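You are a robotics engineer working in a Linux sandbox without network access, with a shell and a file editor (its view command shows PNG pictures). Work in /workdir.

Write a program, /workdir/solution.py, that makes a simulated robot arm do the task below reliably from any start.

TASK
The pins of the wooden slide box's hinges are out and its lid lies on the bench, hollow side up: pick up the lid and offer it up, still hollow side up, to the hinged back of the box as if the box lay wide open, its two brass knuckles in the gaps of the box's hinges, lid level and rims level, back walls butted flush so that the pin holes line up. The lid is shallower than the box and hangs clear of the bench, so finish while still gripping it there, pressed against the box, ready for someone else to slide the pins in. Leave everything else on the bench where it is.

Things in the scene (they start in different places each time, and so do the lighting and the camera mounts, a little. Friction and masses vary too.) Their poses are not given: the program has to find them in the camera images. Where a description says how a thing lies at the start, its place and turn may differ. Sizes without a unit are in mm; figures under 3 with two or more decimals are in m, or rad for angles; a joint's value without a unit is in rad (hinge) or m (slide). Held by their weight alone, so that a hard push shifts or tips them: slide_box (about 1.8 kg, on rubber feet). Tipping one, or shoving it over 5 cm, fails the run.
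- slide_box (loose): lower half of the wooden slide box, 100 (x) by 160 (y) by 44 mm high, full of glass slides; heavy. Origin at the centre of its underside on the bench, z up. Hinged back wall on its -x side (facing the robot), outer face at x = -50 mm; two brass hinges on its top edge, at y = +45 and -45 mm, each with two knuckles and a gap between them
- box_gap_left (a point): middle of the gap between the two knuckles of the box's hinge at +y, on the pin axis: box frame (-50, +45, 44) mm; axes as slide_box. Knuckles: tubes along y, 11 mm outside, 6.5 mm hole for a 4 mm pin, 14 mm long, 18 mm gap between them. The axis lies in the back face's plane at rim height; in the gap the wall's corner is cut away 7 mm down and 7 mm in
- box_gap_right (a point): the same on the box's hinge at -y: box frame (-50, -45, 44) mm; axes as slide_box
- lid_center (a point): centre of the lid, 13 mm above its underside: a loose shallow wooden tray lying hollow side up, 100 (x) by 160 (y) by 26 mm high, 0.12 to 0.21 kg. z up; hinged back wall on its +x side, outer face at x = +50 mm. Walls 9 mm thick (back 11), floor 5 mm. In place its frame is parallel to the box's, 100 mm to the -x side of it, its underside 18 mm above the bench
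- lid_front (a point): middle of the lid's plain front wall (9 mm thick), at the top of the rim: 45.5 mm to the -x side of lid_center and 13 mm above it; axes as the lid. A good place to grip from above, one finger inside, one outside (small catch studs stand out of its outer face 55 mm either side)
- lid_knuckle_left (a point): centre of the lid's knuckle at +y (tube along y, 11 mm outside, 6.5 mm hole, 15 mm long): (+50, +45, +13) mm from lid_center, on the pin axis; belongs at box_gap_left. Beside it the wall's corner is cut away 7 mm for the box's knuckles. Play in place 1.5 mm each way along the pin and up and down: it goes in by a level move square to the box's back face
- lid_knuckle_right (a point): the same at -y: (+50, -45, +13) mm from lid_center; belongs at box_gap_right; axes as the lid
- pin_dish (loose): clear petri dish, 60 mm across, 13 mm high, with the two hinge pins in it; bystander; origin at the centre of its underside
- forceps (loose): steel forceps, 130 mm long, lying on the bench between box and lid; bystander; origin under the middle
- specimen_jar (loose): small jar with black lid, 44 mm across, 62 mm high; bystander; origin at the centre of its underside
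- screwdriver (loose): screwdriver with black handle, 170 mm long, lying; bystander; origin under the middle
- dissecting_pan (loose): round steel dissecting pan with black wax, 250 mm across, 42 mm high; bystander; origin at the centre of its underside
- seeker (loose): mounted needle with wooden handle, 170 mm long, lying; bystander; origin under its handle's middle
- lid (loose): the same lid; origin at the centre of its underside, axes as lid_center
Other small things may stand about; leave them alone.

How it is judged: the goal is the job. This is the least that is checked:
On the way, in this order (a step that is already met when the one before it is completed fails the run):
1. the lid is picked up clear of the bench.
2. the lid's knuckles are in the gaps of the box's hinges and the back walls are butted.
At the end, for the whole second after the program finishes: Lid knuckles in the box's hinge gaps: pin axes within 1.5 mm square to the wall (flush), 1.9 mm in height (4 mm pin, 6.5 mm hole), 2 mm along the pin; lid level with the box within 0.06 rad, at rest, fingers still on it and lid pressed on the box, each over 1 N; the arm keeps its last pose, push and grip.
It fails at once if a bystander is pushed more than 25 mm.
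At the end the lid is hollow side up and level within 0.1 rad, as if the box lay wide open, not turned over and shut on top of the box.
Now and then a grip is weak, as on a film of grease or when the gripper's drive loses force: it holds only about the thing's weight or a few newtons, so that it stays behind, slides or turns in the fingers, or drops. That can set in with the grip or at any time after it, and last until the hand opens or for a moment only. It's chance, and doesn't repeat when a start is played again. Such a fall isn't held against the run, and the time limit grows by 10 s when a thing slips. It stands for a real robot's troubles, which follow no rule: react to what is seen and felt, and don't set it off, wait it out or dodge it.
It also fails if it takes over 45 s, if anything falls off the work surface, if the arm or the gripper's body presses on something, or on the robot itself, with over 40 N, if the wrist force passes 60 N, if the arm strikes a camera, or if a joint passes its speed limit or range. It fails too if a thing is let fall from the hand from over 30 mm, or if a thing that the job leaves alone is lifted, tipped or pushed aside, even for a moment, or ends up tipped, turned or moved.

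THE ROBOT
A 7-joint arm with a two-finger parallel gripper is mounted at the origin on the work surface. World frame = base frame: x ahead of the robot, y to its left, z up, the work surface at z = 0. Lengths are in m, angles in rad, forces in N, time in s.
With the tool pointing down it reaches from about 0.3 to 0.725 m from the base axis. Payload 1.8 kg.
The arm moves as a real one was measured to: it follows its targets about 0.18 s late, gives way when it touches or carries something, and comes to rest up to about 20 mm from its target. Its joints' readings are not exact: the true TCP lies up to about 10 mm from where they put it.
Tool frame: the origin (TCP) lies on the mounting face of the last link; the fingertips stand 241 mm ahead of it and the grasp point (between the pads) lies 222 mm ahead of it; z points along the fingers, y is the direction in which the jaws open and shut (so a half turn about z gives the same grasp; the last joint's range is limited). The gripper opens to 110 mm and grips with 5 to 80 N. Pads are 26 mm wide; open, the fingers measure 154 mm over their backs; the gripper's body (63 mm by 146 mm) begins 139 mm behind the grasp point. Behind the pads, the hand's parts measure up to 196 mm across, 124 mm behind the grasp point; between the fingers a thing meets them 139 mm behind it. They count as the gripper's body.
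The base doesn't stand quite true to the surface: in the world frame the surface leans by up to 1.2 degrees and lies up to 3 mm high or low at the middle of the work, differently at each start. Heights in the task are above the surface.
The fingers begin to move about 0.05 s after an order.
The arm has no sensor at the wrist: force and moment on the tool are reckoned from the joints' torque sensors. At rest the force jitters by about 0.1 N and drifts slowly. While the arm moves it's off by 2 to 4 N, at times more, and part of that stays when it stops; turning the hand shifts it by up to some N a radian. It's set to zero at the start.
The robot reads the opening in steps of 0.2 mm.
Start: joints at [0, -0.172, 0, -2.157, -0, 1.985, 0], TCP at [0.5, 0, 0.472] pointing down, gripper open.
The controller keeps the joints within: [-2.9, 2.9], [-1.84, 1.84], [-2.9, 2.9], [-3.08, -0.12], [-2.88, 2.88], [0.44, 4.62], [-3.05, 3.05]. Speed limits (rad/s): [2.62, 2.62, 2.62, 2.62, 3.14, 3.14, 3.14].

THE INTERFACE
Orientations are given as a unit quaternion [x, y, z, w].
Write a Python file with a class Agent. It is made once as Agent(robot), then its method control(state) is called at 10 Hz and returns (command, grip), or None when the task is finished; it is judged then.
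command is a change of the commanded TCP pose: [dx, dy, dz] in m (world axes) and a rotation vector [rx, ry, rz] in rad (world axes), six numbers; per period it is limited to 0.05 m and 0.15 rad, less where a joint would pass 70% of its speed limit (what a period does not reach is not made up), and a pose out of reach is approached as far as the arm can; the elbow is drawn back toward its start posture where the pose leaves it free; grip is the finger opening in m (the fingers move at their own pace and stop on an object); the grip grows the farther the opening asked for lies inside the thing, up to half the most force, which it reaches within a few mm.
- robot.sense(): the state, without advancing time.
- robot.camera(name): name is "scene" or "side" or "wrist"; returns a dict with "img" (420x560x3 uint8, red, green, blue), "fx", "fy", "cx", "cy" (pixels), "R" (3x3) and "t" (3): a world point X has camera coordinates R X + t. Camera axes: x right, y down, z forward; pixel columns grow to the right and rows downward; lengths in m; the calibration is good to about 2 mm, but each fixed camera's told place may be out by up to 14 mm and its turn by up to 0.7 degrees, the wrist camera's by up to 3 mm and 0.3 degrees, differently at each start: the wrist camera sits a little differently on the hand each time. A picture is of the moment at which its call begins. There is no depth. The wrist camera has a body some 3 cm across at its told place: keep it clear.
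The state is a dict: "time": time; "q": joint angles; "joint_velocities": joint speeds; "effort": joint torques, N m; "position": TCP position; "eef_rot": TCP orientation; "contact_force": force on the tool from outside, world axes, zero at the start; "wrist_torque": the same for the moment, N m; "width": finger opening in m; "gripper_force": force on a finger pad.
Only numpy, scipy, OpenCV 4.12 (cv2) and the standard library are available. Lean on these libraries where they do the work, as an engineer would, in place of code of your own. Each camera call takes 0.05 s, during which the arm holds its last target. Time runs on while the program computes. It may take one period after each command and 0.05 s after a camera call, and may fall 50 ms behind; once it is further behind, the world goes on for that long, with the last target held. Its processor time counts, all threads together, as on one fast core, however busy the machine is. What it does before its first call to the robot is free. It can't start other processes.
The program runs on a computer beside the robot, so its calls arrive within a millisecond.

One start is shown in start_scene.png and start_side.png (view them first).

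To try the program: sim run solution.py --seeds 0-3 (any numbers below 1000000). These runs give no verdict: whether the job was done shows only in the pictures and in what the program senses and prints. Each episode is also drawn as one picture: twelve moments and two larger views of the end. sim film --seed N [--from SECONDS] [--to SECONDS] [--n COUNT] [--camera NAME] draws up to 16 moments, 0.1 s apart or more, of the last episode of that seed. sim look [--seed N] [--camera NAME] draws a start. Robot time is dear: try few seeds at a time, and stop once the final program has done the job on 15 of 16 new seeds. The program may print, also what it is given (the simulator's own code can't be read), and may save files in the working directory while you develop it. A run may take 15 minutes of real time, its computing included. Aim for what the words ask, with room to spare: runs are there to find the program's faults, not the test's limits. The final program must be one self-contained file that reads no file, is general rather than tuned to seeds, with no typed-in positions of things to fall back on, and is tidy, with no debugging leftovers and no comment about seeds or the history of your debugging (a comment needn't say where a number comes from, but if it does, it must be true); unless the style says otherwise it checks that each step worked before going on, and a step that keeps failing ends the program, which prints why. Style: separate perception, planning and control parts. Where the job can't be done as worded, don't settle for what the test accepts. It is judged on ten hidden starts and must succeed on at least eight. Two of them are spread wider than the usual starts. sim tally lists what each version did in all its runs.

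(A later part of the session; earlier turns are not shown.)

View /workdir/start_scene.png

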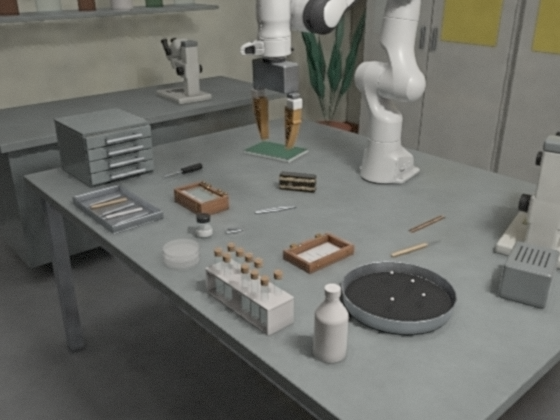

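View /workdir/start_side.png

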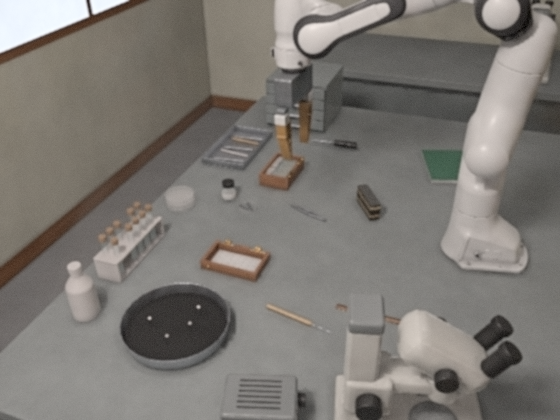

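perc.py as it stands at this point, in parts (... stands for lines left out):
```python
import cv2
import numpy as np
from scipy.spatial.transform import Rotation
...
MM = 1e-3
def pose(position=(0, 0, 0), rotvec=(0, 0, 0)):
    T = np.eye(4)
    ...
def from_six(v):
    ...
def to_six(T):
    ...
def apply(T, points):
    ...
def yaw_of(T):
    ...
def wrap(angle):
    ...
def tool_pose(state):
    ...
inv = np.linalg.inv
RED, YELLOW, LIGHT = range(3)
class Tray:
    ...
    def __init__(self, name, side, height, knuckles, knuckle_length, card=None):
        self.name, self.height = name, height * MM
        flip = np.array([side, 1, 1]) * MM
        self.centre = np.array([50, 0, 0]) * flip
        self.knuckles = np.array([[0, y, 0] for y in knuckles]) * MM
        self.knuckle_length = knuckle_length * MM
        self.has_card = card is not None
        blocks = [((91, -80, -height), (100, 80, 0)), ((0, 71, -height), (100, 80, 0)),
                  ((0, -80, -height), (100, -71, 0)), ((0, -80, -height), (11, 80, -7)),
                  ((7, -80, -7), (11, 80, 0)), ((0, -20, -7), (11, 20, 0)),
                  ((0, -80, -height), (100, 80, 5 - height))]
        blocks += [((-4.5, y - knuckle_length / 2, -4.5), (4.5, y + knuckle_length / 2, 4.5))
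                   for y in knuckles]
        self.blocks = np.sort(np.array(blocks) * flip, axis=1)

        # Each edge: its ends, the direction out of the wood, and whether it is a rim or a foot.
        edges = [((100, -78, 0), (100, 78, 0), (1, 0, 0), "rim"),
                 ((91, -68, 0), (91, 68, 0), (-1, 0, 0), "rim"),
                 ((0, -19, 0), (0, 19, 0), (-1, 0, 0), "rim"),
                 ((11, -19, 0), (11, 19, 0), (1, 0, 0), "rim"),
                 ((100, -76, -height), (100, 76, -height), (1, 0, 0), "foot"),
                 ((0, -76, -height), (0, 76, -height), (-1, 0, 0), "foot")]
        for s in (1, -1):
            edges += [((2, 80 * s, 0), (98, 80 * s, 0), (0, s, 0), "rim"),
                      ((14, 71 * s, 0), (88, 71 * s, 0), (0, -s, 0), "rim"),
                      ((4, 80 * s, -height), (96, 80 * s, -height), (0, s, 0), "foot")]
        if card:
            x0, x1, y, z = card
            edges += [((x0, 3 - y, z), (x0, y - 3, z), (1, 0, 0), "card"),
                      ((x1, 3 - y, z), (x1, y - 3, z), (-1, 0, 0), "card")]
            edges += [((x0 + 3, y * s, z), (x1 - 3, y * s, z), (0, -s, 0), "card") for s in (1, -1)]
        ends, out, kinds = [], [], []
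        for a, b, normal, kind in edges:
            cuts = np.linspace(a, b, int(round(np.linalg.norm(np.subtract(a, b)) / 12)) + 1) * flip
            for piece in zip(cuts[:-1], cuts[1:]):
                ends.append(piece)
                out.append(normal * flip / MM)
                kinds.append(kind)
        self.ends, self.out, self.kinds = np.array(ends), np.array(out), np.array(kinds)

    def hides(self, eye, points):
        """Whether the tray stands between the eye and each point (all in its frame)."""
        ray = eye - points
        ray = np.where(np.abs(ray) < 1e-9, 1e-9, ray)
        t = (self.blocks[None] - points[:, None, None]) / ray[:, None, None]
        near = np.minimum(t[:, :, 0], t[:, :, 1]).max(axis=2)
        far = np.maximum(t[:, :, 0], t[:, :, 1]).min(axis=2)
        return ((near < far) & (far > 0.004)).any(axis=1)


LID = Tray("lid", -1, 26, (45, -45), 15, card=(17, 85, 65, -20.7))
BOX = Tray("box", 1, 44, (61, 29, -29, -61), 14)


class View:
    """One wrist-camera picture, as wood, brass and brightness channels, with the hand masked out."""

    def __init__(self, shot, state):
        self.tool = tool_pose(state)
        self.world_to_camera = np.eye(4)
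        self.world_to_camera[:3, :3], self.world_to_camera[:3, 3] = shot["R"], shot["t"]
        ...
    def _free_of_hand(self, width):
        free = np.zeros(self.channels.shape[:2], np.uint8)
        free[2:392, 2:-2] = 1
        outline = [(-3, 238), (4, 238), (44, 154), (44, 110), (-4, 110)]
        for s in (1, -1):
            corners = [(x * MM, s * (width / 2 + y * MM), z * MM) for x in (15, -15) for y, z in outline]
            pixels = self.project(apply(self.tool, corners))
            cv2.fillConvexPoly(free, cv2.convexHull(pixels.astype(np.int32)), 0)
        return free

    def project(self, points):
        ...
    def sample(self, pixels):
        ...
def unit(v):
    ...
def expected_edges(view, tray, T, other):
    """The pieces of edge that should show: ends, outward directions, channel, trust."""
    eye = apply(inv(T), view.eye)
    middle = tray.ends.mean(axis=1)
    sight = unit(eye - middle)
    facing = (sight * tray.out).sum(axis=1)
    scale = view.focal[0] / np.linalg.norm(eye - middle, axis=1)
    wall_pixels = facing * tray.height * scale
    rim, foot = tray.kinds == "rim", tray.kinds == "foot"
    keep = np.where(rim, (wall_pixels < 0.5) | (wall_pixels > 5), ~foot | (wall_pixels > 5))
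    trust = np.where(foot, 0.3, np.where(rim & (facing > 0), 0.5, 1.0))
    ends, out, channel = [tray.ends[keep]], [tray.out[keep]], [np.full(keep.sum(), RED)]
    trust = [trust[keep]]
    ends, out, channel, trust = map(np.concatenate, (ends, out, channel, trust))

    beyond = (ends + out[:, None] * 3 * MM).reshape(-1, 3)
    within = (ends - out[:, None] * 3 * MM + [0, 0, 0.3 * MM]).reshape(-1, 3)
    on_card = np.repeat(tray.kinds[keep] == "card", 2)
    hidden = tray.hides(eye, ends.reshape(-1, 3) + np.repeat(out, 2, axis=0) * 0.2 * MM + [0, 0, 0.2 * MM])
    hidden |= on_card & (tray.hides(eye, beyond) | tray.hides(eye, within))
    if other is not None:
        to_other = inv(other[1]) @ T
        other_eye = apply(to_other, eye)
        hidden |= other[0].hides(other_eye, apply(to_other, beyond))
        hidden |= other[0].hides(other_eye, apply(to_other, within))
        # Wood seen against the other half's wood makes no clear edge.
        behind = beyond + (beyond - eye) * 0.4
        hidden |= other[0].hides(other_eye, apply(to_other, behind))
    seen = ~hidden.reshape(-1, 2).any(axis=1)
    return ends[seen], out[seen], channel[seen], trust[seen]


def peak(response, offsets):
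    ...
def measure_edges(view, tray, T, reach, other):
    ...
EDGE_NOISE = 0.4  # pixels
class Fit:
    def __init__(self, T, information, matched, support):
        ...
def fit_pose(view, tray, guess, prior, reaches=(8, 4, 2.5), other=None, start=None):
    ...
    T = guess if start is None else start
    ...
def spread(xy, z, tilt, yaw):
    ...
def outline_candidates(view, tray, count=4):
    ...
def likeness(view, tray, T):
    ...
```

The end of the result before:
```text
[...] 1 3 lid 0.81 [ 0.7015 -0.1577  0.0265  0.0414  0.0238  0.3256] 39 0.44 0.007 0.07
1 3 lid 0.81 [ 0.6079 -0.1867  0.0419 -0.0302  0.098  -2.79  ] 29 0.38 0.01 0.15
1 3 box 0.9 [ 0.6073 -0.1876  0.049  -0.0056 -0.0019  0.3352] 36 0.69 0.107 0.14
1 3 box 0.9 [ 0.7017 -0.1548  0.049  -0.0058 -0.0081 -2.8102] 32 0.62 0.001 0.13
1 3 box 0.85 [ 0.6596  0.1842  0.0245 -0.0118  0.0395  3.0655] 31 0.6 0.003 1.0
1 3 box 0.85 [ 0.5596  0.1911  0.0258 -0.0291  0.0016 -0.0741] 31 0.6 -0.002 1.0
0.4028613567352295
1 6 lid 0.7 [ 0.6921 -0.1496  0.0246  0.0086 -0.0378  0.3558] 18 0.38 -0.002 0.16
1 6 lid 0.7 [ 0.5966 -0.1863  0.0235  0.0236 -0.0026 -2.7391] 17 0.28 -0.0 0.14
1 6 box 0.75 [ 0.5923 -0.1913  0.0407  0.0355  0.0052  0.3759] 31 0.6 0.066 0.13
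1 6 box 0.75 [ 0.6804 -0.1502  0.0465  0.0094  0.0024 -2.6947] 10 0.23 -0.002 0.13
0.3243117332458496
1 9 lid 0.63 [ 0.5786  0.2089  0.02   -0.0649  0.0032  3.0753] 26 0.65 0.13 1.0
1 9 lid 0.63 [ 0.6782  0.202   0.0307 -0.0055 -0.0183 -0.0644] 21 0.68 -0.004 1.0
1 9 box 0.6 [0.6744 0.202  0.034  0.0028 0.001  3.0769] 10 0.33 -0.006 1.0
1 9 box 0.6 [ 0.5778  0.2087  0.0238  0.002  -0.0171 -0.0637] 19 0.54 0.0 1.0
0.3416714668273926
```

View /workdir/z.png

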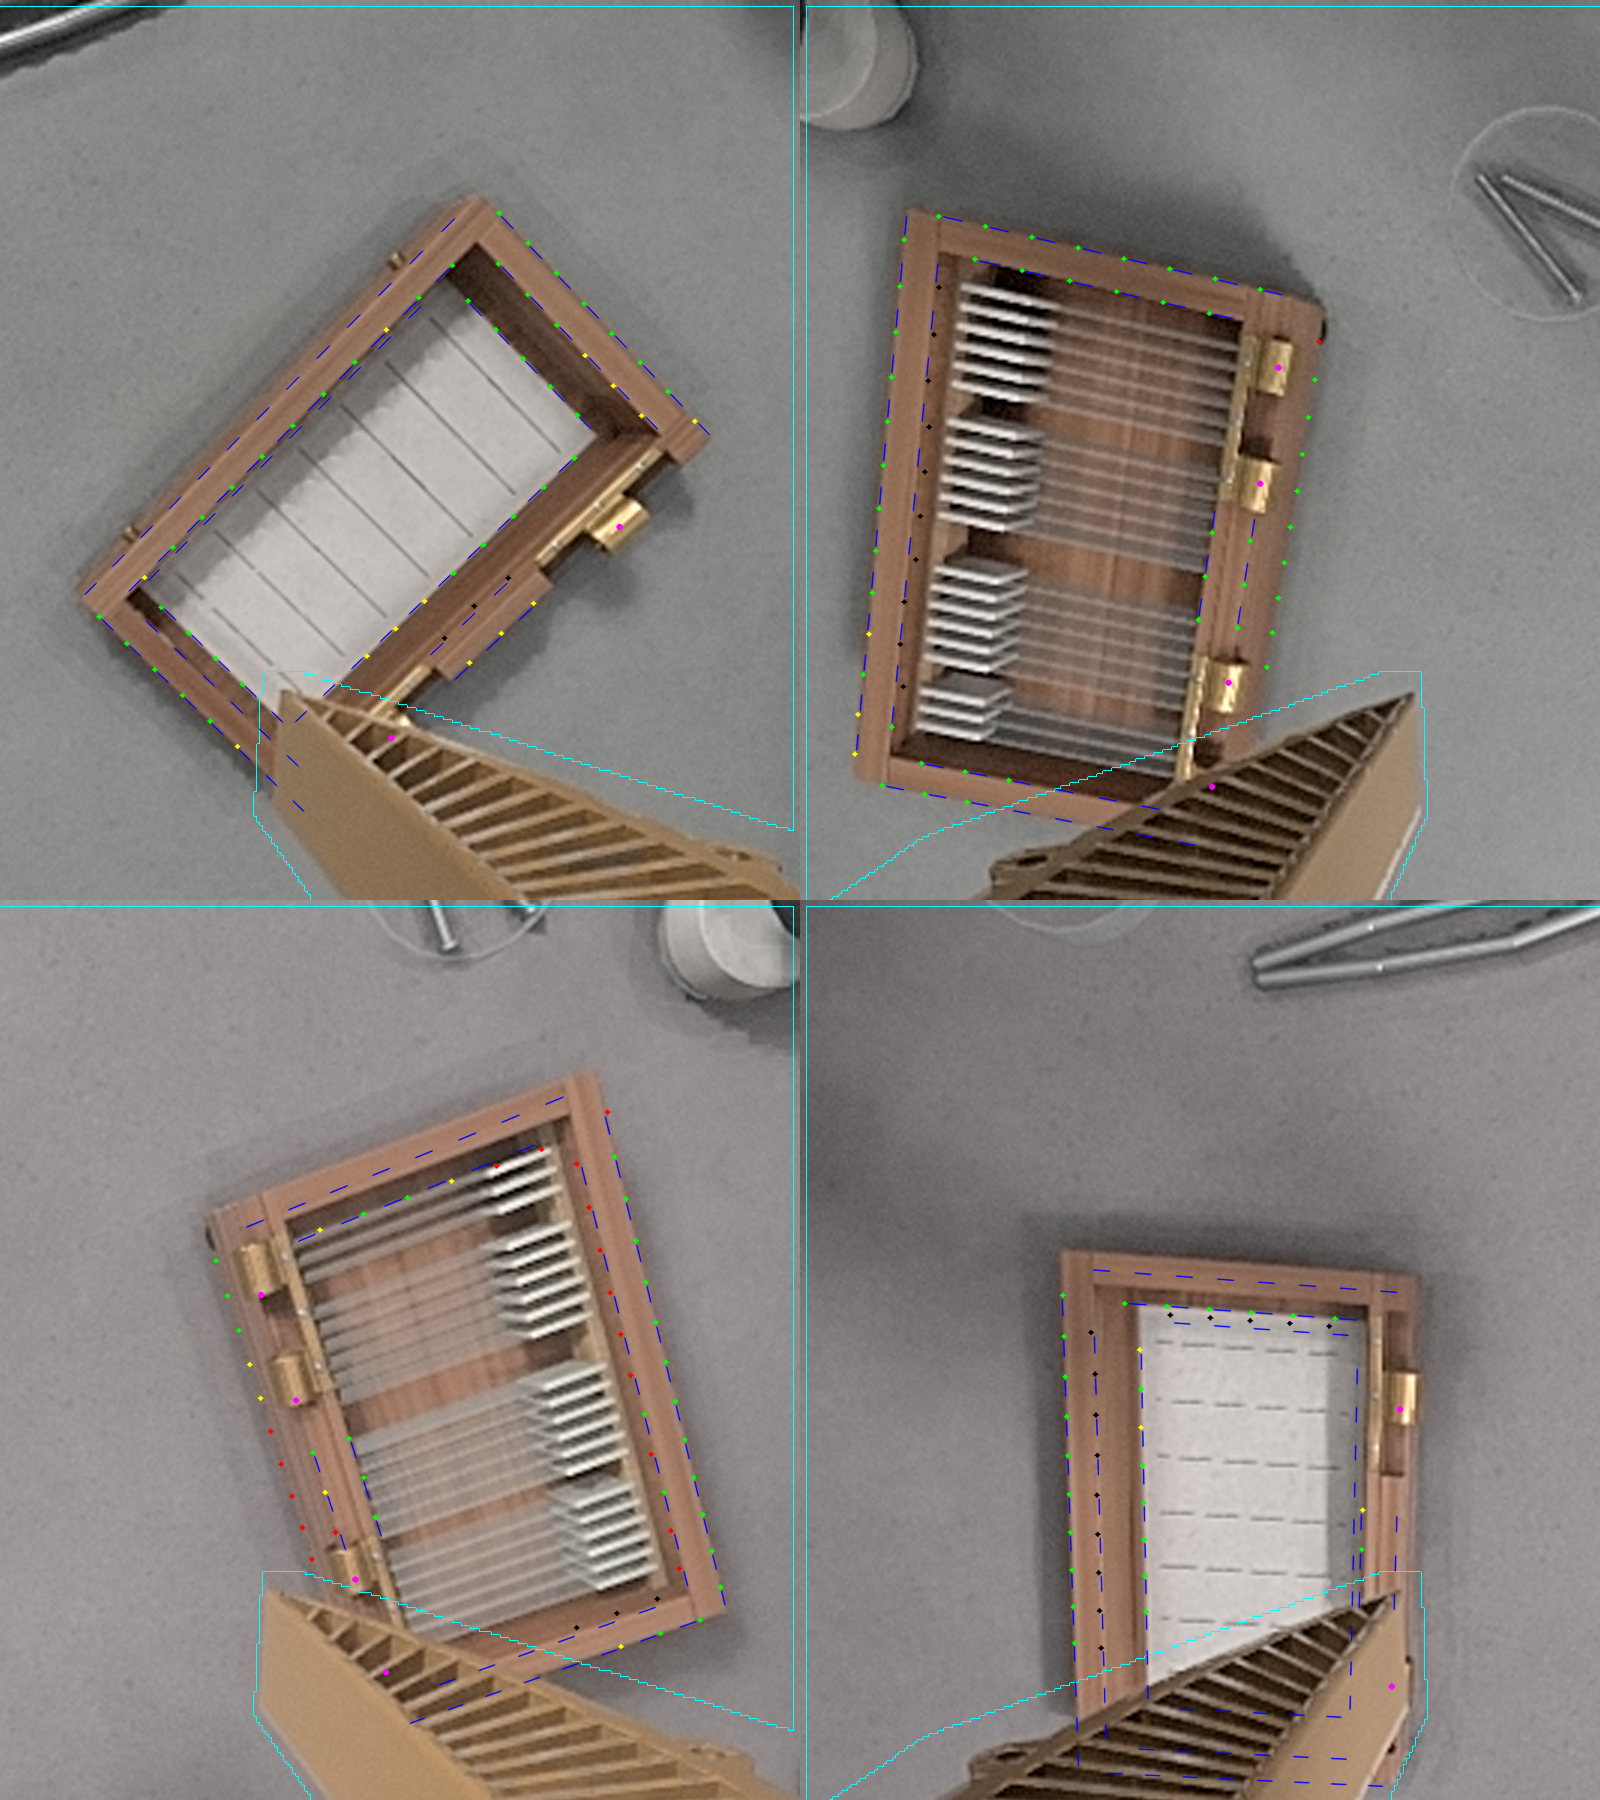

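```bash
cd /workdir; python3 - <<'E'
s=open('perc.py').read()
old=s[s.index('    keep = np.where(rim'):s.index('    beyond = (ends')]
new='''    # A wall seen almost edge-on blurs into one edge, which lies about halfway down it.
    grazing = (wall_pixels > 0.5) & (wall_pixels < 5)
    keep = ~foot | (wall_pixels >= 5)
    trust = np.select([foot, rim & grazing, rim & (facing > 0)], [0.3, 0.5 / (1 + wall_pixels ** 2 / 4), 0.5], 1.0)
    ends = tray.ends - (rim & grazing & tray.outer)[:, None, None] * [0, 0, tray.height / 2]
    ends, out, channel, trust = ends[keep], tray.out[keep], np.full(keep.sum(), RED), trust[keep]

'''
s=s.replace(old,new)
s=s.replace('''np.array(out), np.array(kinds)
''','''np.array(out), np.array(kinds)
        self.outer = ((self.ends[:, 0] - self.centre) * self.out).sum(axis=1) > 0
''')
s+='''

def find_tray(view, tray):
    """Search the whole picture for the tray lying on the bench; None if it does not show."""
    best, best_brass = None, 0.04
    for centre, angle, _ in outline_candidates(view, tray):
        for turn in (angle, angle + np.pi):
            guess = pose(centre, (0, 0, turn)) @ pose(-tray.centre)
            if (likeness(view, tray, guess)[1] > 0.7) != tray.has_card:
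                continue
            fit = fit_pose(view, tray, guess, spread(0.02, 0.006, 0.015, 0.2), (8, 6, 4, 2.5))
            brass = likeness(view, tray, fit.T)[0]
            if brass > best_brass and fit.matched >= 20:
                best, best_brass = fit, brass
    return best
'''
open('perc.py','w').write(s)
E
cat > ctl0.py <<'E'

import pickle,time
np.set_printoptions(precision=2,suppress=True,linewidth=200)
HAND=pose((0,0,0.241),(np.pi,0,0))
class Agent:
    def __init__(s,r):
        s.r=r; s.g=s.run(); s.log=[]; s.sent=[]; s.grip=0.11; s.tr=[]
    def look(s,tag,**k):
        st=s.r.sense(); c=s.r.camera('wrist'); s.log.append((tag,st,c)); return View(c,st)
    def hand(s): return tool_pose(s.r.sense())@HAND
    def send(s,u):
        st=s.r.sense(); R=tool_pose(st)[:3,:3]; arm=R@[0,0,0.241]
        s.sent=s.sent[-6:]+[(st['time'],u)]
        return (np.r_[u[:3]-np.cross(u[3:],arm),u[3:]],s.grip)
    def err(s,G):
        H=s.hand(); d=yaw_of(G)-yaw_of(H)
        tilt=Rotation.from_matrix(pose(rotvec=(0,0,-d))[:3,:3]@G[:3,:3]@H[:3,:3].T).as_rotvec()
        return np.r_[G[:3,3]-H[:3,3],tilt+[0,0,d]]
    def step(s,G,v=0.025,gain=.6):
        t=s.r.sense()['time']
        e=s.err(G)-sum(u*np.interp(t-t0,[0,.1,.2,.3,.4],[1,.85,.4,.1,0]) for t0,u in s.sent)
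        u=e*gain; u/=max(1,np.linalg.norm(u[:3])/v,np.linalg.norm(u[3:])/.13)
        return s.send(u)
    def move(s,G,tol=.002,v=.025):
        for i in range(50):
            e=s.err(G)
            if np.linalg.norm(e[:3])<tol and np.linalg.norm(e[3:])<tol*5: break
            yield s.step(G,v)
    def wait(s,n):
        for i in range(n): yield s.send(np.zeros(6))
    def run(s):
        yield from s.move(pose((.53,0,.36)),.005)
        v=s.look('survey'); L=find_tray(v,LID).T; B=find_tray(v,BOX).T
        d=wrap(yaw_of(L)-yaw_of(B)); side=-1 if d>0 else 1
        G=pose((-.0955,0,-.0165),(0,0,side*np.pi/2))
        lev=lambda T:pose(T[:3,3],(0,0,yaw_of(T)))
        yield from s.move(lev(L)@pose((0,0,.10))@G); s.grip=.034
        yield from s.wait(3)
        v=s.look('hover'); L=find_tray(v,LID).T
        for h in (.05,.02,0,0):
            yield from s.move(lev(L)@pose((0,0,h))@G,.001); yield from s.wait(2)
            v=s.look('desc'); f=fit_pose(v,LID,L,spread(.005,.005,.02,.03)); L=f.T
            print('desc',round(s.r.sense()['time'],1),to_six(L)*1e3,f.matched,f.support,s.r.sense()['contact_force'])
        s.grip=0
        for i in range(8):
            yield from s.wait(1); st=s.r.sense(); print(st['width'],st['gripper_force'])
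        v=s.look('grip'); f=fit_pose(v,LID,L,spread(.005,.005,.02,.03)); I=inv(v.tool@HAND)@f.T
        print('grip',to_six(G@I)*1e3,f.matched,f.support)
        yield from s.move(pose((0,0,.075))@s.hand())
        v=s.look('lift'); f=fit_pose(v,LID,v.tool@HAND@I,spread(.005,.005,.02,.03)); I=inv(v.tool@HAND)@f.T
        print('lift',to_six(G@I)*1e3,f.matched,f.support)
        B=lev(B)
        for k,(x,z) in enumerate([(-.04,.06),(-.035,.03),(-.025,.0),(-.02,0),(-.014,0),(-.014,0),(-.008,0),(-.004,0),(-.001,0),(.001,0)]):
            yield from s.move(B@pose((x,0,z))@inv(I),.0007); yield from s.wait(2)
            v=s.look('ap'); f=fit_pose(v,LID,v.tool@HAND@I,spread(.005,.005,.02,.03)); I=inv(v.tool@HAND)@f.T
            b=fit_pose(v,BOX,B,spread(.01,.005,.01,.03),(20,12,8,4,2.5) if k==0 else (8,4,2.5),other=(LID,f.T)); B=b.T
            s.log[-1]+=(f.T,B)
            print('ap',round(s.r.sense()['time'],1),to_six(G@I)*1e3,f.matched,round(f.support,2),to_six(B)*1e3,b.matched,round(b.support,2),to_six(inv(B)@f.T)*1e3,s.r.sense()['contact_force'])
        for k in range(5):
            yield s.send(np.r_[B[:3,0]*.001,0,0,0]); yield from s.wait(5)
            v=s.look('push'); f=fit_pose(v,LID,v.tool@HAND@I,spread(.005,.005,.02,.03)); I=inv(v.tool@HAND)@f.T
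            b=fit_pose(v,BOX,B,spread(.01,.005,.01,.03),other=(LID,f.T)); B=b.T;s.log[-1]+=(f.T,B)
            print('push',round(s.r.sense()['time'],1),to_six(G@I)*1e3,f.matched,round(f.support,2),to_six(B)*1e3,b.matched,round(b.support,2),to_six(inv(B)@f.T)*1e3,s.r.sense()['contact_force'])
        pickle.dump((s.log,s.tr),open(f'd/p2_{int(time.time()*1000)}.pk','wb'))
    def control(s,st):
        c=next(s.g,None); s.tr.append((st,c)); return c
E
cat perc.py ctl0.py > probe2.py; sim run probe2.py --seeds 0-1
```

```text
seed 0: stopped at 31.31 s: the force at the wrist passed 60 N (31.31 s, 0.28 s of it while the program computed)
  peaks (forces smoothed over 0.04 s; joint_speed as a share of its limit): {'wrist_N': 60.1, 'joint_speed': 0.32}
  printed:
    desc 6.8 [ 652.64 -209.57   32.09   38.21  -12.91 -756.66] 48 0.6956521739130435 [-7.87  0.4  -1.14]
    desc 9.8 [ 652.82 -208.25   32.83   21.09  -21.4  -755.89] 49 0.7313432835820896 [-7.96 -3.75 -0.79]
    desc 12.2 [ 652.97 -207.52   32.22   22.43  -20.2  -754.59] 47 0.7121212121212122 [-6.09 -1.1  -2.2 ]
    desc 12.5 [ 652.96 -207.53   32.17   22.69  -20.1  -754.64] 48 0.7272727272727273 [-6.4  -0.89 -1.88]
    0.024883 0.0
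    0.00668 39.99408558011055
    0.00668 39.994554072618484
    0.00668 39.99464236199856
    0.00668 39.99460369348526
    0.00668 39.99473221600056
    0.00668 39.99476999044418
    0.00668 39.99475412070751
    grip [  0.46   0.82   0.77  20.75 -19.89   2.23] 34 0.7727272727272727
    lift [ 0.54  0.81 -1.06 24.08 -7.71  2.5 ] 35 0.7954545454545454
    ap 21.3 [  0.85   0.82  -1.89  19.5  -15.9    1.55] 33 0.75 [ 628.19  160.52   22.03    9.58    2.28 -208.73] 10 0.5 [-66.8    1.66  85.03 -12.03 -14.1  -16.87] [-9.66 -3.93 -1.39]
    ap 24.5 [  0.67   0.82  -2.8  -10.5   -2.55  -0.06] 33 0.75 [ 622.2   159.79   27.59    5.69    0.44 -217.13] 7 0.54 [-28.68   2.7   23.78 -25.06  15.53   6.39] [-9.6  -6.47 -1.64]
    ap 29.7 [  0.8    1.04   3.76 -10.81 -32.51  -0.62] 34 0.77 [ 625.95  156.49   25.1     8.      0.45 -233.93] 6 0.55 [-24.04   5.07   9.36   4.01 -38.93  18.51] [-7.54 -0.77 44.6 ]
seed 1: stopped at 45.00 s: out of time (45.0 s, 0.23 s of it while the program computed)
  peaks (forces smoothed over 0.04 s; joint_speed as a share of its limit): {'wrist_N': 8.24, 'joint_speed': 0.32}
  printed:
    desc 12.1 [ 568.92  186.9    27.64  -39.08  -30.84 3083.42] 48 0.7164179104477612 [3.51 7.44 0.08]
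    desc 14.3 [ 568.04  188.02   26.8   -57.54  -34.3  3079.2 ] 47 0.7230769230769231 [ 2.14  9.71 -0.41]
    desc 17.3 [ 568.13  188.49   26.85  -57.88  -34.04 3084.32] 44 0.676923076923077 [0.59 9.59 1.19]
    desc 18.1 [ 568.15  188.69   26.58  -60.97  -34.15 3081.14] 43 0.6615384615384615 [0.95 9.4  0.69]
    0.024883 0.0
    0.00668 40.00074706971645
    0.00668 40.000862181186676
    0.00668 40.00065676867962
    0.00668 40.00064693391323
    0.00668 40.00072047114372
    0.00668 40.000831335783005
    0.00668 40.00072784721851
    grip [  2.14   0.93   1.07 -18.68  21.48   1.89] 30 0.6976744186046512
    lift [ 2.16  0.78  1.38 -9.23 15.59  1.95] 33 0.7674418604651163
    ap 27.0 [ 2.24  0.61  2.58 -9.96 52.66 -3.06] 28 0.67 [ 602.12 -177.87   51.2     1.56    0.02  334.2 ] 12 0.43 [-39.04 -13.14  58.62  -3.75  35.91  -3.53] [-5.9   0.26 -2.33]
    ap 30.6 [  2.28   0.62   2.77 -12.82  65.1   -2.82] 28 0.67 [ 601.95 -177.36   51.84    2.1    -0.02  334.73] 9 0.45 [-35.2   -0.18  29.39  -2.32  13.59   0.95] [-4.78  3.54 -2.86]
    ap 33.4 [  2.25   0.65   3.5  -14.34  80.5   -1.91] 31 0.74 [ 602.57 -177.47   51.8     2.23   -0.39  336.78] 10 0.42 [-26.19   1.44   0.53   2.09  17.09  -0.98] [-6.7   0.   -1.26]
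    ap 38.6 [  1.93   0.73   4.69 -16.7   71.16  -1.4 ] 32 0.76 [ 602.55 -177.41   51.44    1.9    -0.43  337.62] 9 0.5 [-19.07   0.67   1.17  -0.62 -10.26  -0.25] [-12.89  -1.31  -2.27]
    ap 43.8 [  2.19   0.7    3.84 -15.85  80.89  -2.14] 30 0.71 [ 599.16 -179.74   51.02   -1.97    3.6   345.17] 13 0.62 [ -9.76   0.75  -0.18   4.4    5.42 -10.56] [-5.15  0.09 -4.51]
seed 0 drawn, picture: /workdir/pics/film_4_0.png
seed 1 drawn, picture: /workdir/pics/film_4_1.png
2 run
```

View /workdir/pics/film_4_1.png

```bash
cd /workdir; sim film --seed 1 --from 20 --to 44 --n 9 --camera wrist; sim film --seed 0 --from 15 --to 30 --n 9 --camera wrist
```

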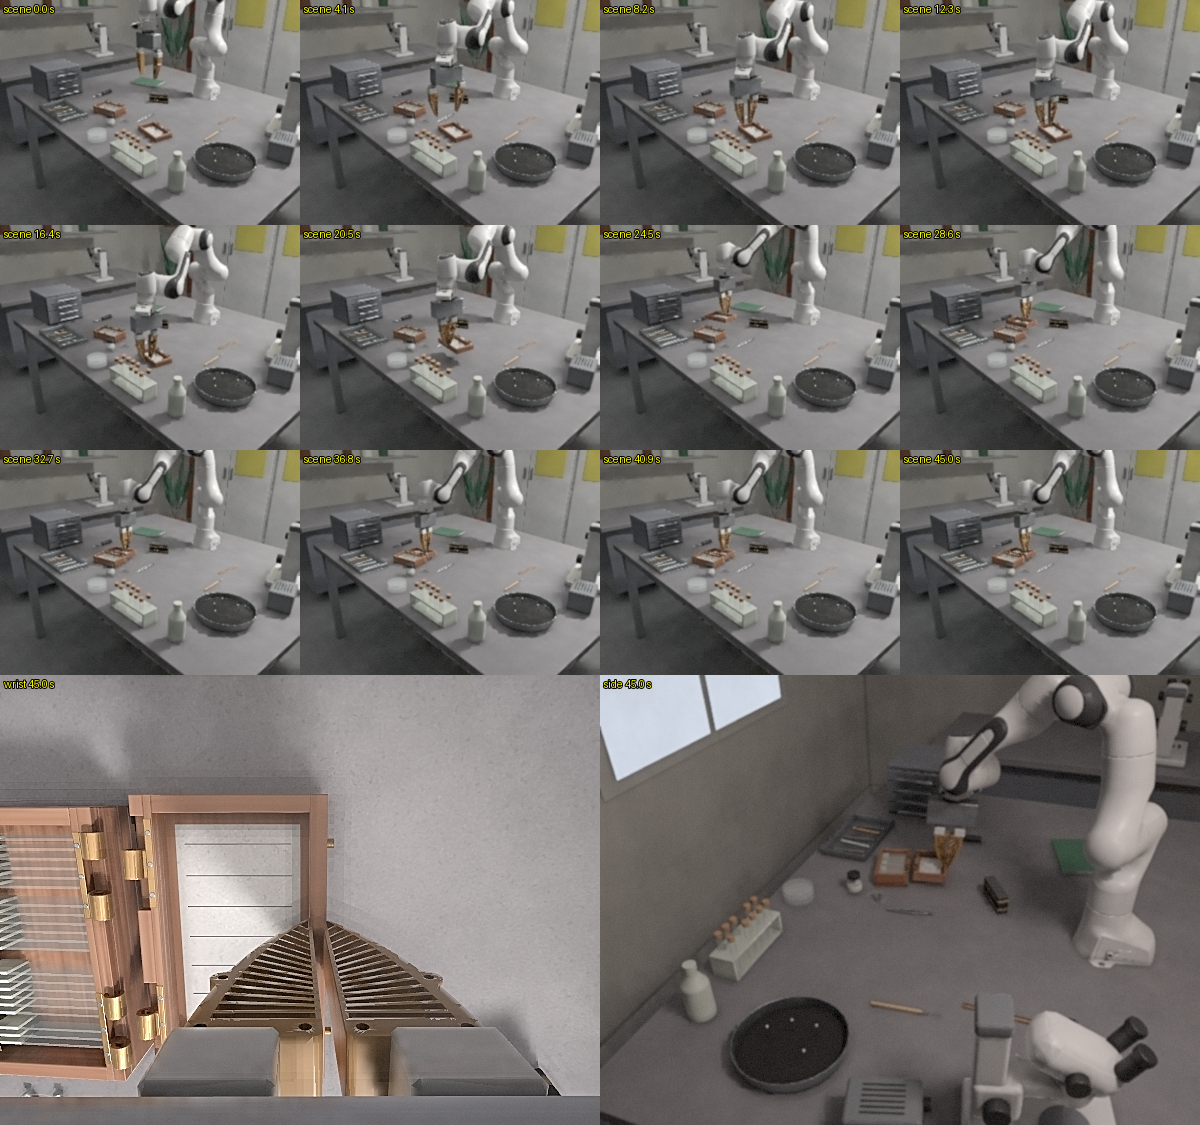

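```text
picture: /workdir/pics/part_0_1.png
picture: /workdir/pics/part_1_0.png
```

View /workdir/pics/part_0_1.png

View /workdir/pics/part_1_0.png

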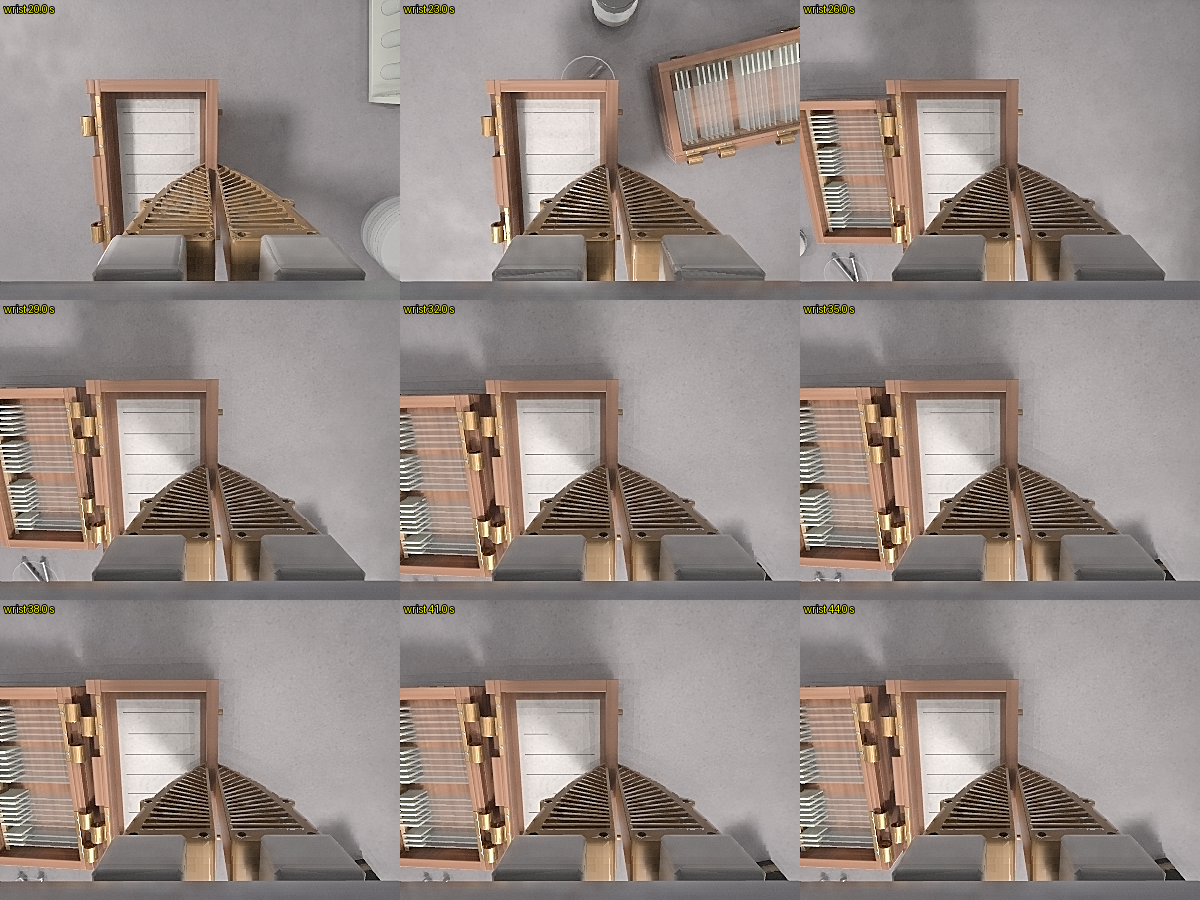

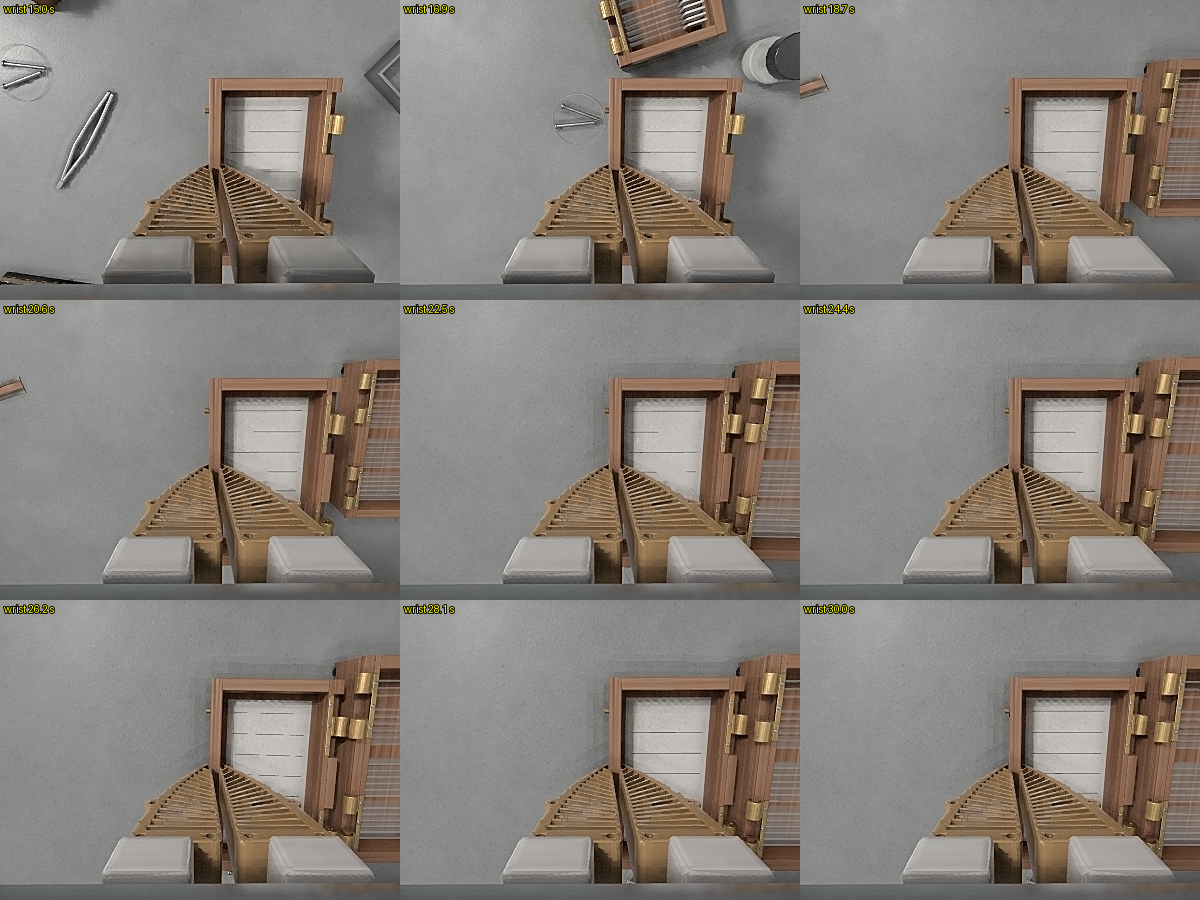

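```bash
cd /workdir; python3 - <<'E'
s=open('perc.py').read()
s=s.replace('''        outline = [(-3, 238), (4, 238), (44, 154), (44, 110), (-4, 110)]
        for s in (1, -1):
            corners = [(x * MM, s * (width / 2 + y * MM), z * MM) for x in (15, -15) for y, z in outline]
            pixels = self.project(apply(self.tool, corners))
            cv2.fillConvexPoly(free, cv2.convexHull(pixels.astype(np.int32)), 0)
''','''        for half, outline in FINGER_PARTS:
            for s in (1, -1):
                corners = [(x * MM, s * (width / 2 + y * MM), z * MM) for x in (half, -half) for y, z in outline]
                pixels = self.project(apply(self.tool, corners))
                cv2.fillConvexPoly(free, cv2.convexHull(pixels.astype(np.int32)), 0)
''')
s=s.replace('''class View:''','''# A finger and its carrier, with a margin: half width, and outline as (out from the pad, along the tool).
FINGER_PARTS = [(14, [(-3, 238), (3, 238), (37, 160), (37, 115), (-4, 115)]),
                (15, [(5, 119), (46, 119), (46, 90), (5, 90)])]


class View:''')
s=s.replace('''    ends, out, channel, trust = ends[keep], tray.out[keep], np.full(keep.sum(), RED), trust[keep]

''','''    brass_ends, brass_out = tray.knuckle_edges(eye)
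    ends, out = np.r_[ends[keep], brass_ends], np.r_[tray.out[keep], brass_out]
    kinds = np.r_[tray.kinds[keep], ["knuckle"] * len(brass_ends)]
    channel, trust = np.where(kinds == "knuckle", YELLOW, RED), np.r_[trust[keep], np.ones(len(brass_ends))]

''')
s=s.replace('np.repeat(tray.kinds[keep] == "card", 2)','np.repeat(kinds == "card", 2)')
s=s.replace('''    def hides(self''','''    def knuckle_edges(self, eye):
        """The knuckles' outlines as seen from the eye: both ends and the outer flank of each."""
        radius, half, y = 5.5 * MM, self.knuckle_length / 2, np.array([0, 1.0, 0])
        toward = unit(eye * [1, 0, 1])
        flank = np.cross(y, toward)
        flank *= -np.sign(flank @ self.centre)
        ends, out = [], []
        for k in self.knuckles:
            ends.append([k + flank * radius + y * half * a for a in (-0.7, 0.7)])
            out.append(flank)
            for s in (1, -1):
                if s * (eye[1] - k[1]) < half + 20 * MM:
                    ends.append([k + y * s * half + toward * radius * 0.96 + flank * a * MM for a in (-2.5, 2.5)])
                    out.append(y * s)
        return np.array(ends), np.array(out)

    def hides(self''')
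s=s.replace("blocks += [((-4.5, y - knuckle_length / 2, -4.5), (4.5, y + knuckle_length / 2, 4.5))","blocks += [((-3.8, y - knuckle_length / 2, -3.8), (3.8, y + knuckle_length / 2, 3.8))")
s=s.replace('''        # Wood seen against the other half's wood makes no clear edge.
        behind = beyond + (beyond - eye) * 0.4
        hidden |= other[0].hides(other_eye, apply(to_other, behind))
''','''        # Wood seen against the other half's wood makes no clear edge.
        behind = beyond + (beyond - eye) * 0.4
        hidden |= other[0].hides(other_eye, apply(to_other, behind)) & np.repeat(kinds != "knuckle", 2)
''')
open('perc.py','w').write(s)
s=open('ctl0.py').read()
s=s[:s.index('    def run(s)')]+'''    def run(s):
        yield from s.move(pose((.53,0,.36)),.01)
        v=s.look('survey'); L=find_tray(v,LID).T; B=find_tray(v,BOX).T
        d=wrap(yaw_of(L)-yaw_of(B)); side=-1 if d>0 else 1
        G=pose((-.0955,0,-.0165),(0,0,side*np.pi/2))@pose((-.018,0,0))
        lev=lambda T:pose(T[:3,3],(0,0,yaw_of(T)))
        yield from s.move(lev(B)@pose((.03,0,.08),(0,0,side*np.pi/2))@pose((-.08,0,0)),.006,.035); yield from s.wait(1)
        v=s.look('box'); f=find_tray(v,BOX); B=f.T; s.save(None,B); print('box',to_six(B)*1e3,f.matched,f.support)
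        yield from s.move(lev(L)@pose((0,0,.10))@G@pose((-.04,0,0)),.006,.035); s.grip=.034
        yield from s.wait(3)
        v=s.look('hover'); L=find_tray(v,LID).T; s.save(L,None)
        for h in (.05,.02,0):
            yield from s.move(lev(L)@pose((0,0,h))@G,.0015); yield from s.wait(1)
            v=s.look('desc'); f=fit_pose(v,LID,L,spread(.005,.005,.02,.03)); L=f.T; s.save(L,None)
            print('desc',round(s.r.sense()['time'],1),to_six(L)*1e3,f.matched,f.support,s.r.sense()['contact_force'])
        s.grip=0
        yield from s.wait(4)
        v=s.look('grip'); f=fit_pose(v,LID,L,spread(.005,.005,.02,.03)); I=inv(v.tool@HAND)@f.T; s.save(f.T,None)
        print('grip',to_six(G@I)*1e3,f.matched,f.support)
        yield from s.move(pose((0,0,.075))@s.hand(),.005)
        v=s.look('lift'); f=fit_pose(v,LID,v.tool@HAND@I,spread(.005,.005,.02,.03)); s.save(f.T,None)
        print('lift',to_six(G@inv(v.tool@HAND)@f.T)*1e3,f.matched,f.support)
        for k,(x,z) in enumerate([(-.035,.06),(-.03,.03),(-.025,.0),(-.014,0),(-.008,0),(-.003,0)]):
            yield from s.move(B@pose((x,0,z))@inv(I),.003 if k<2 else .001); yield from s.wait(1)
            v=s.look('ap'); f=fit_pose(v,LID,v.tool@HAND@I,spread(.002,.002,.004,.01))
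            b=fit_pose(v,BOX,B,spread(.005,.003,.003,.01),other=(LID,f.T)); B=b.T; s.save(f.T,B)
            print('ap',round(s.r.sense()['time'],1),to_six(G@inv(v.tool@HAND)@f.T)*1e3,f.matched,round(f.support,2),to_six(B)*1e3,b.matched,round(b.support,2),to_six(inv(B)@f.T)*1e3,s.r.sense()['contact_force'])
        for k in range(7):
            yield s.send(np.r_[B[:3,0]*.0015,0,0,0]); yield from s.wait(5)
            v=s.look('push'); f=fit_pose(v,LID,v.tool@HAND@I,spread(.002,.002,.004,.01))
            b=fit_pose(v,BOX,B,spread(.005,.003,.003,.01),other=(LID,f.T)); B=b.T;s.save(f.T,B)
            print('push',round(s.r.sense()['time'],1),to_six(G@inv(v.tool@HAND)@f.T)*1e3,f.matched,round(f.support,2),to_six(B)*1e3,b.matched,round(b.support,2),to_six(inv(B)@f.T)*1e3,s.r.sense()['contact_force'])
    def save(s,L,B):
        if not hasattr(s,'f'): s.f=open(f'd/p2_{int(time.time()*1000)}.pk','wb')
        pickle.dump((*s.log[-1],L,B,s.tr),s.f); s.f.flush(); s.tr=[]
    def control(s,st):
        s.e=None; c=next(s.g,None); s.tr.append((st,c,s.e)); return c
'''
s=s.replace("        u=e*gain;","        s.e=s.err(G); u=e*gain;")
open('ctl0.py','w').write(s)
E
cat perc.py ctl0.py > probe2.py; sim run probe2.py --seeds 0-1
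```

```text
seed 0: ran (32.32 s, 0.37 s of it while the program computed)
  peaks (forces smoothed over 0.04 s; joint_speed as a share of its limit): {'wrist_N': 7.85, 'joint_speed': 0.37}
  printed:
    box [ 605.09  166.44   49.85    0.12   -9.67 -215.53] 46 0.7931034482758621
    desc 5.9 [ 651.88 -208.11   31.72   13.56  -14.95 -754.98] 51 0.6891891891891891 [-6.17  0.13 -0.78]
    desc 8.1 [ 651.91 -207.42   31.1     5.85  -16.58 -756.22] 51 0.7083333333333334 [-4.75  0.74 -1.14]
    desc 10.9 [ 651.91 -206.76   31.19    5.76  -14.58 -755.31] 46 0.6388888888888888 [-7.79 -0.76  1.42]
    grip [  0.47   0.65  -0.02   6.16 -66.85  -0.21] 44 0.8148148148148148
    lift [  0.32   0.67  -1.35  -3.7  -77.26  -4.25] 36 0.6666666666666666
    ap 15.1 [  0.79   0.67  -1.61   4.06 -65.6   -1.34] 39 0.72 [ 608.34  161.74   50.19    0.1    -9.64 -215.56] 8 0.32 [-37.55  -1.81  59.08  -1.04  -9.85 -14.92] [-11.72  -4.12  -1.35]
    ap 16.9 [  0.74   0.68  -1.51   3.87 -65.45  -1.  ] 39 0.72 [ 607.35  160.75   49.93    0.14   -9.63 -216.43] 6 0.26 [-29.37   0.89  28.54  -0.7    0.47   1.29] [-9.18 -4.46 -1.97]
    ap 19.8 [  0.6    0.71  -1.52   1.66 -65.14   3.52] 36 0.67 [ 607.59  160.7    48.55    0.01   -9.99 -215.  ] 11 0.46 [-24.38   0.55   0.39  -4.64   2.07   2.62] [-9.53 -3.7  -1.15]
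    ap 20.9 [  0.53   0.73  -1.4    1.99 -65.33   3.59] 35 0.65 [ 607.12  160.09   48.26    0.07   -9.97 -216.19] 5 0.29 [-13.7    0.77  -3.65  -5.82   5.64   5.98] [-10.76  -4.84  -0.67]
    ap 23.1 [  0.35   0.52  -3.02   2.91 -64.32   2.31] 36 0.67 [ 607.32  160.52   48.46    0.17  -10.01 -217.72] 5 0.26 [-8.97 -0.56 -4.05 -3.45  5.04  3.7 ] [-12.02  -3.86  -3.6 ]
    ap 26.5 [  0.16   0.88  -4.94   2.19 -63.     4.86] 31 0.57 [ 610.54  160.04   49.16    0.19  -10.04 -217.91] 5 0.25 [-7.33  0.36 -5.7  -4.55  6.4   6.66] [-17.27  -5.62  -4.69]
    push 27.1 [ -0.71   0.78  -3.96   1.23 -64.11   4.68] 36 0.67 [ 612.22  159.97   49.6     0.27  -10.07 -218.97] 5 0.25 [-7.92  0.51 -4.2  -3.08  0.41  6.87] [-17.72  -5.45  -5.74]
    push 27.8 [ -0.78   0.76  -3.82   1.11 -64.25   4.96] 36 0.67 [ 612.37  159.86   49.64    0.22  -10.09 -216.89] 5 0.25 [-8.11  0.58 -4.08 -3.14  0.25  5.04] [-17.92  -5.28  -5.81]
    push 28.4 [ -0.69   0.91  -4.55   1.18 -63.87   6.51] 33 0.61 [ 614.85  159.55   49.96    0.22  -10.09 -216.45] 5 0.25 [-7.73  0.71 -4.71 -2.18 -1.46  4.33] [-17.19  -4.03  -5.21]
    push 29.1 [ -0.69   0.94  -4.07   1.12 -63.98   6.72] 33 0.61 [ 614.99  159.52   50.02    0.17  -10.1  -215.09] 4 0.2 [-7.8   0.74 -4.71 -2.44 -1.1   3.12] [-17.34  -2.56  -4.84]
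    push 29.7 [ -0.73   0.96  -4.49   1.26 -63.8    7.16] 34 0.63 [ 617.93  159.3    50.48    0.22  -10.11 -215.82] 5 0.25 [-7.48  0.88 -5.09 -1.21 -3.44  3.29] [-16.86  -3.64  -6.12]
    push 30.4 [ -0.73   0.83  -3.97   1.27 -64.1    5.98] 34 0.63 [ 618.26  159.21   50.29    0.15  -10.09 -213.9 ] 5 0.25 [-7.76  0.83 -4.82 -1.4  -3.28  0.54] [-17.1   -3.75  -4.91]
    push 31.0 [ -0.71   0.89  -4.43   1.41 -63.64   6.23] 35 0.65 [ 620.97  158.61   51.01    0.22  -10.12 -214.55] 4 0.2 [-7.24  1.45 -5.5  -0.19 -5.34  0.94] [-16.66  -3.92  -2.54]
seed 1: ran (32.88 s, 0.33 s of it while the program computed)
  peaks (forces smoothed over 0.04 s; joint_speed as a share of its limit): {'wrist_N': 2.56, 'joint_speed': 0.35}
  printed:
    box [ 599.56 -186.74   46.29  -11.16    2.41  342.65] 44 0.6666666666666666
    desc 7.6 [ 567.6   187.85   27.16  -12.19    2.58 3075.11] 43 0.5972222222222222 [1.89 8.52 0.18]
    desc 10.0 [ 566.85  188.     26.69  -17.49   -2.92 3080.77] 37 0.5138888888888888 [ 0.66  8.03 -1.15]
    desc 11.2 [ 566.41  188.55   26.36  -20.78   -2.82 3078.97] 44 0.6027397260273972 [ 1.04  6.71 -0.34]
    grip [  1.39   0.46   0.18  13.21 -59.57   2.58] 37 0.6607142857142857
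    lift [  0.72   4.65  -2.9   13.76 -59.17   5.37] 12 0.21428571428571427
    ap 17.1 [  3.31   0.46   1.06  13.06 -59.58   4.16] 1 0.02 [ 598.87 -185.36   47.68  -11.11    2.41  344.11] 7 0.23 [-33.5    0.14  58.46   3.12   2.98   3.57] [-5.68  0.59  0.77]
    ap 18.7 [  2.66   0.46   0.72  13.18 -59.57   2.97] 1 0.02 [ 593.54 -186.64   46.85  -11.2     2.48  344.59] 7 0.24 [-22.26   1.23  32.38   3.15  -8.29  -1.64] [-4.51 -0.41 -0.52]
    ap 21.2 [  1.39   0.46   0.18  13.21 -59.57   2.58] 0 0.0 [ 593.57 -186.24   46.88  -11.37    2.2   349.93] 19 0.5 [-25.56  -0.04   0.04   2.1    2.57  -5.62] [-3.06 -1.05 -0.38]
    ap 24.6 [  4.97   0.45   1.76  13.2  -59.57   2.71] 3 0.05 [ 593.89 -186.96   46.81  -11.38    2.22  349.01] 7 0.26 [-10.52   0.84   1.1    1.75   2.15   1.46] [-4.19  1.51 -0.23]
    ap 26.2 [  5.86   0.43   1.3   11.72 -59.49  18.01] 4 0.07 [ 594.01 -187.38   46.88  -11.37    2.26  346.84] 7 0.23 [-3.43  0.62  0.34 -1.49 -0.19 17.69] [-6.47  1.32 -0.92]
    ap 27.0 [  3.11  -3.03  -3.54  11.46 -59.69  14.63] 6 0.1 [ 594.28 -187.79   46.8   -11.47    2.32  347.66] 7 0.24 [-1.12 -3.51 -3.81 -1.18  0.18 11.07] [-5.74  0.82 -0.06]
    push 27.7 [  2.15  -3.32  -2.76  12.26 -59.7    8.18] 6 0.1 [ 594.34 -187.85   46.79  -11.53    2.36  348.11] 7 0.24 [-1.14 -3.59 -3.16 -0.31  0.13  4.05] [-6.2   0.68 -0.71]
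    push 28.3 [  0.99  -3.07  -2.91  12.48 -59.55   8.15] 7 0.12 [ 594.38 -187.93   46.77  -11.61    2.43  348.29] 7 0.23 [-1.01 -3.47 -3.24  0.01  0.18  3.72] [-4.34  0.96 -0.77]
    push 29.0 [ -0.11  -2.79  -3.18  12.62 -59.48   6.64] 7 0.12 [ 594.41 -188.05   46.75  -11.67    2.47  348.72] 8 0.26 [-0.81 -3.31 -3.42  0.21  0.17  1.66] [-4.56  1.5  -1.98]
    push 29.6 [  5.37  -2.2   -2.56  12.12 -59.61   5.47] 5 0.08 [ 594.51 -187.87   46.38  -11.84    2.56  348.26] 8 0.27 [ 5.85 -3.11 -2.77 -0.12 -0.12  0.83] [-5.76  1.36 -0.01]
    push 30.3 [  4.12  -2.23  -2.83  12.21 -59.6    5.3 ] 5 0.08 [ 594.52 -187.97   46.35  -11.89    2.62  347.97] 8 0.28 [ 5.91 -3.28 -2.94  0.06 -0.2   0.84] [-6.6   1.64  0.09]
    push 30.9 [  3.04  -2.04  -3.02  12.45 -59.6    2.95] 6 0.1 [ 594.57 -188.08   46.33  -11.97    2.7   348.09] 8 0.29 [ 6.12 -3.2  -3.05  0.36 -0.35 -1.75] [-5.47  2.56 -0.2 ]
    push 31.6 [  5.6   -1.97   1.04  13.47 -60.3   -0.56] 9 0.16 [ 594.86 -188.15   46.33  -12.16    2.85  349.51] 8 0.3 [10.03 -3.11  0.84  1.42 -1.22 -6.74] [-6.84  0.27  0.48]
seed 0 drawn, picture: /workdir/pics/film_6_0.png
seed 1 drawn, picture: /workdir/pics/film_6_1.png
2 run
```

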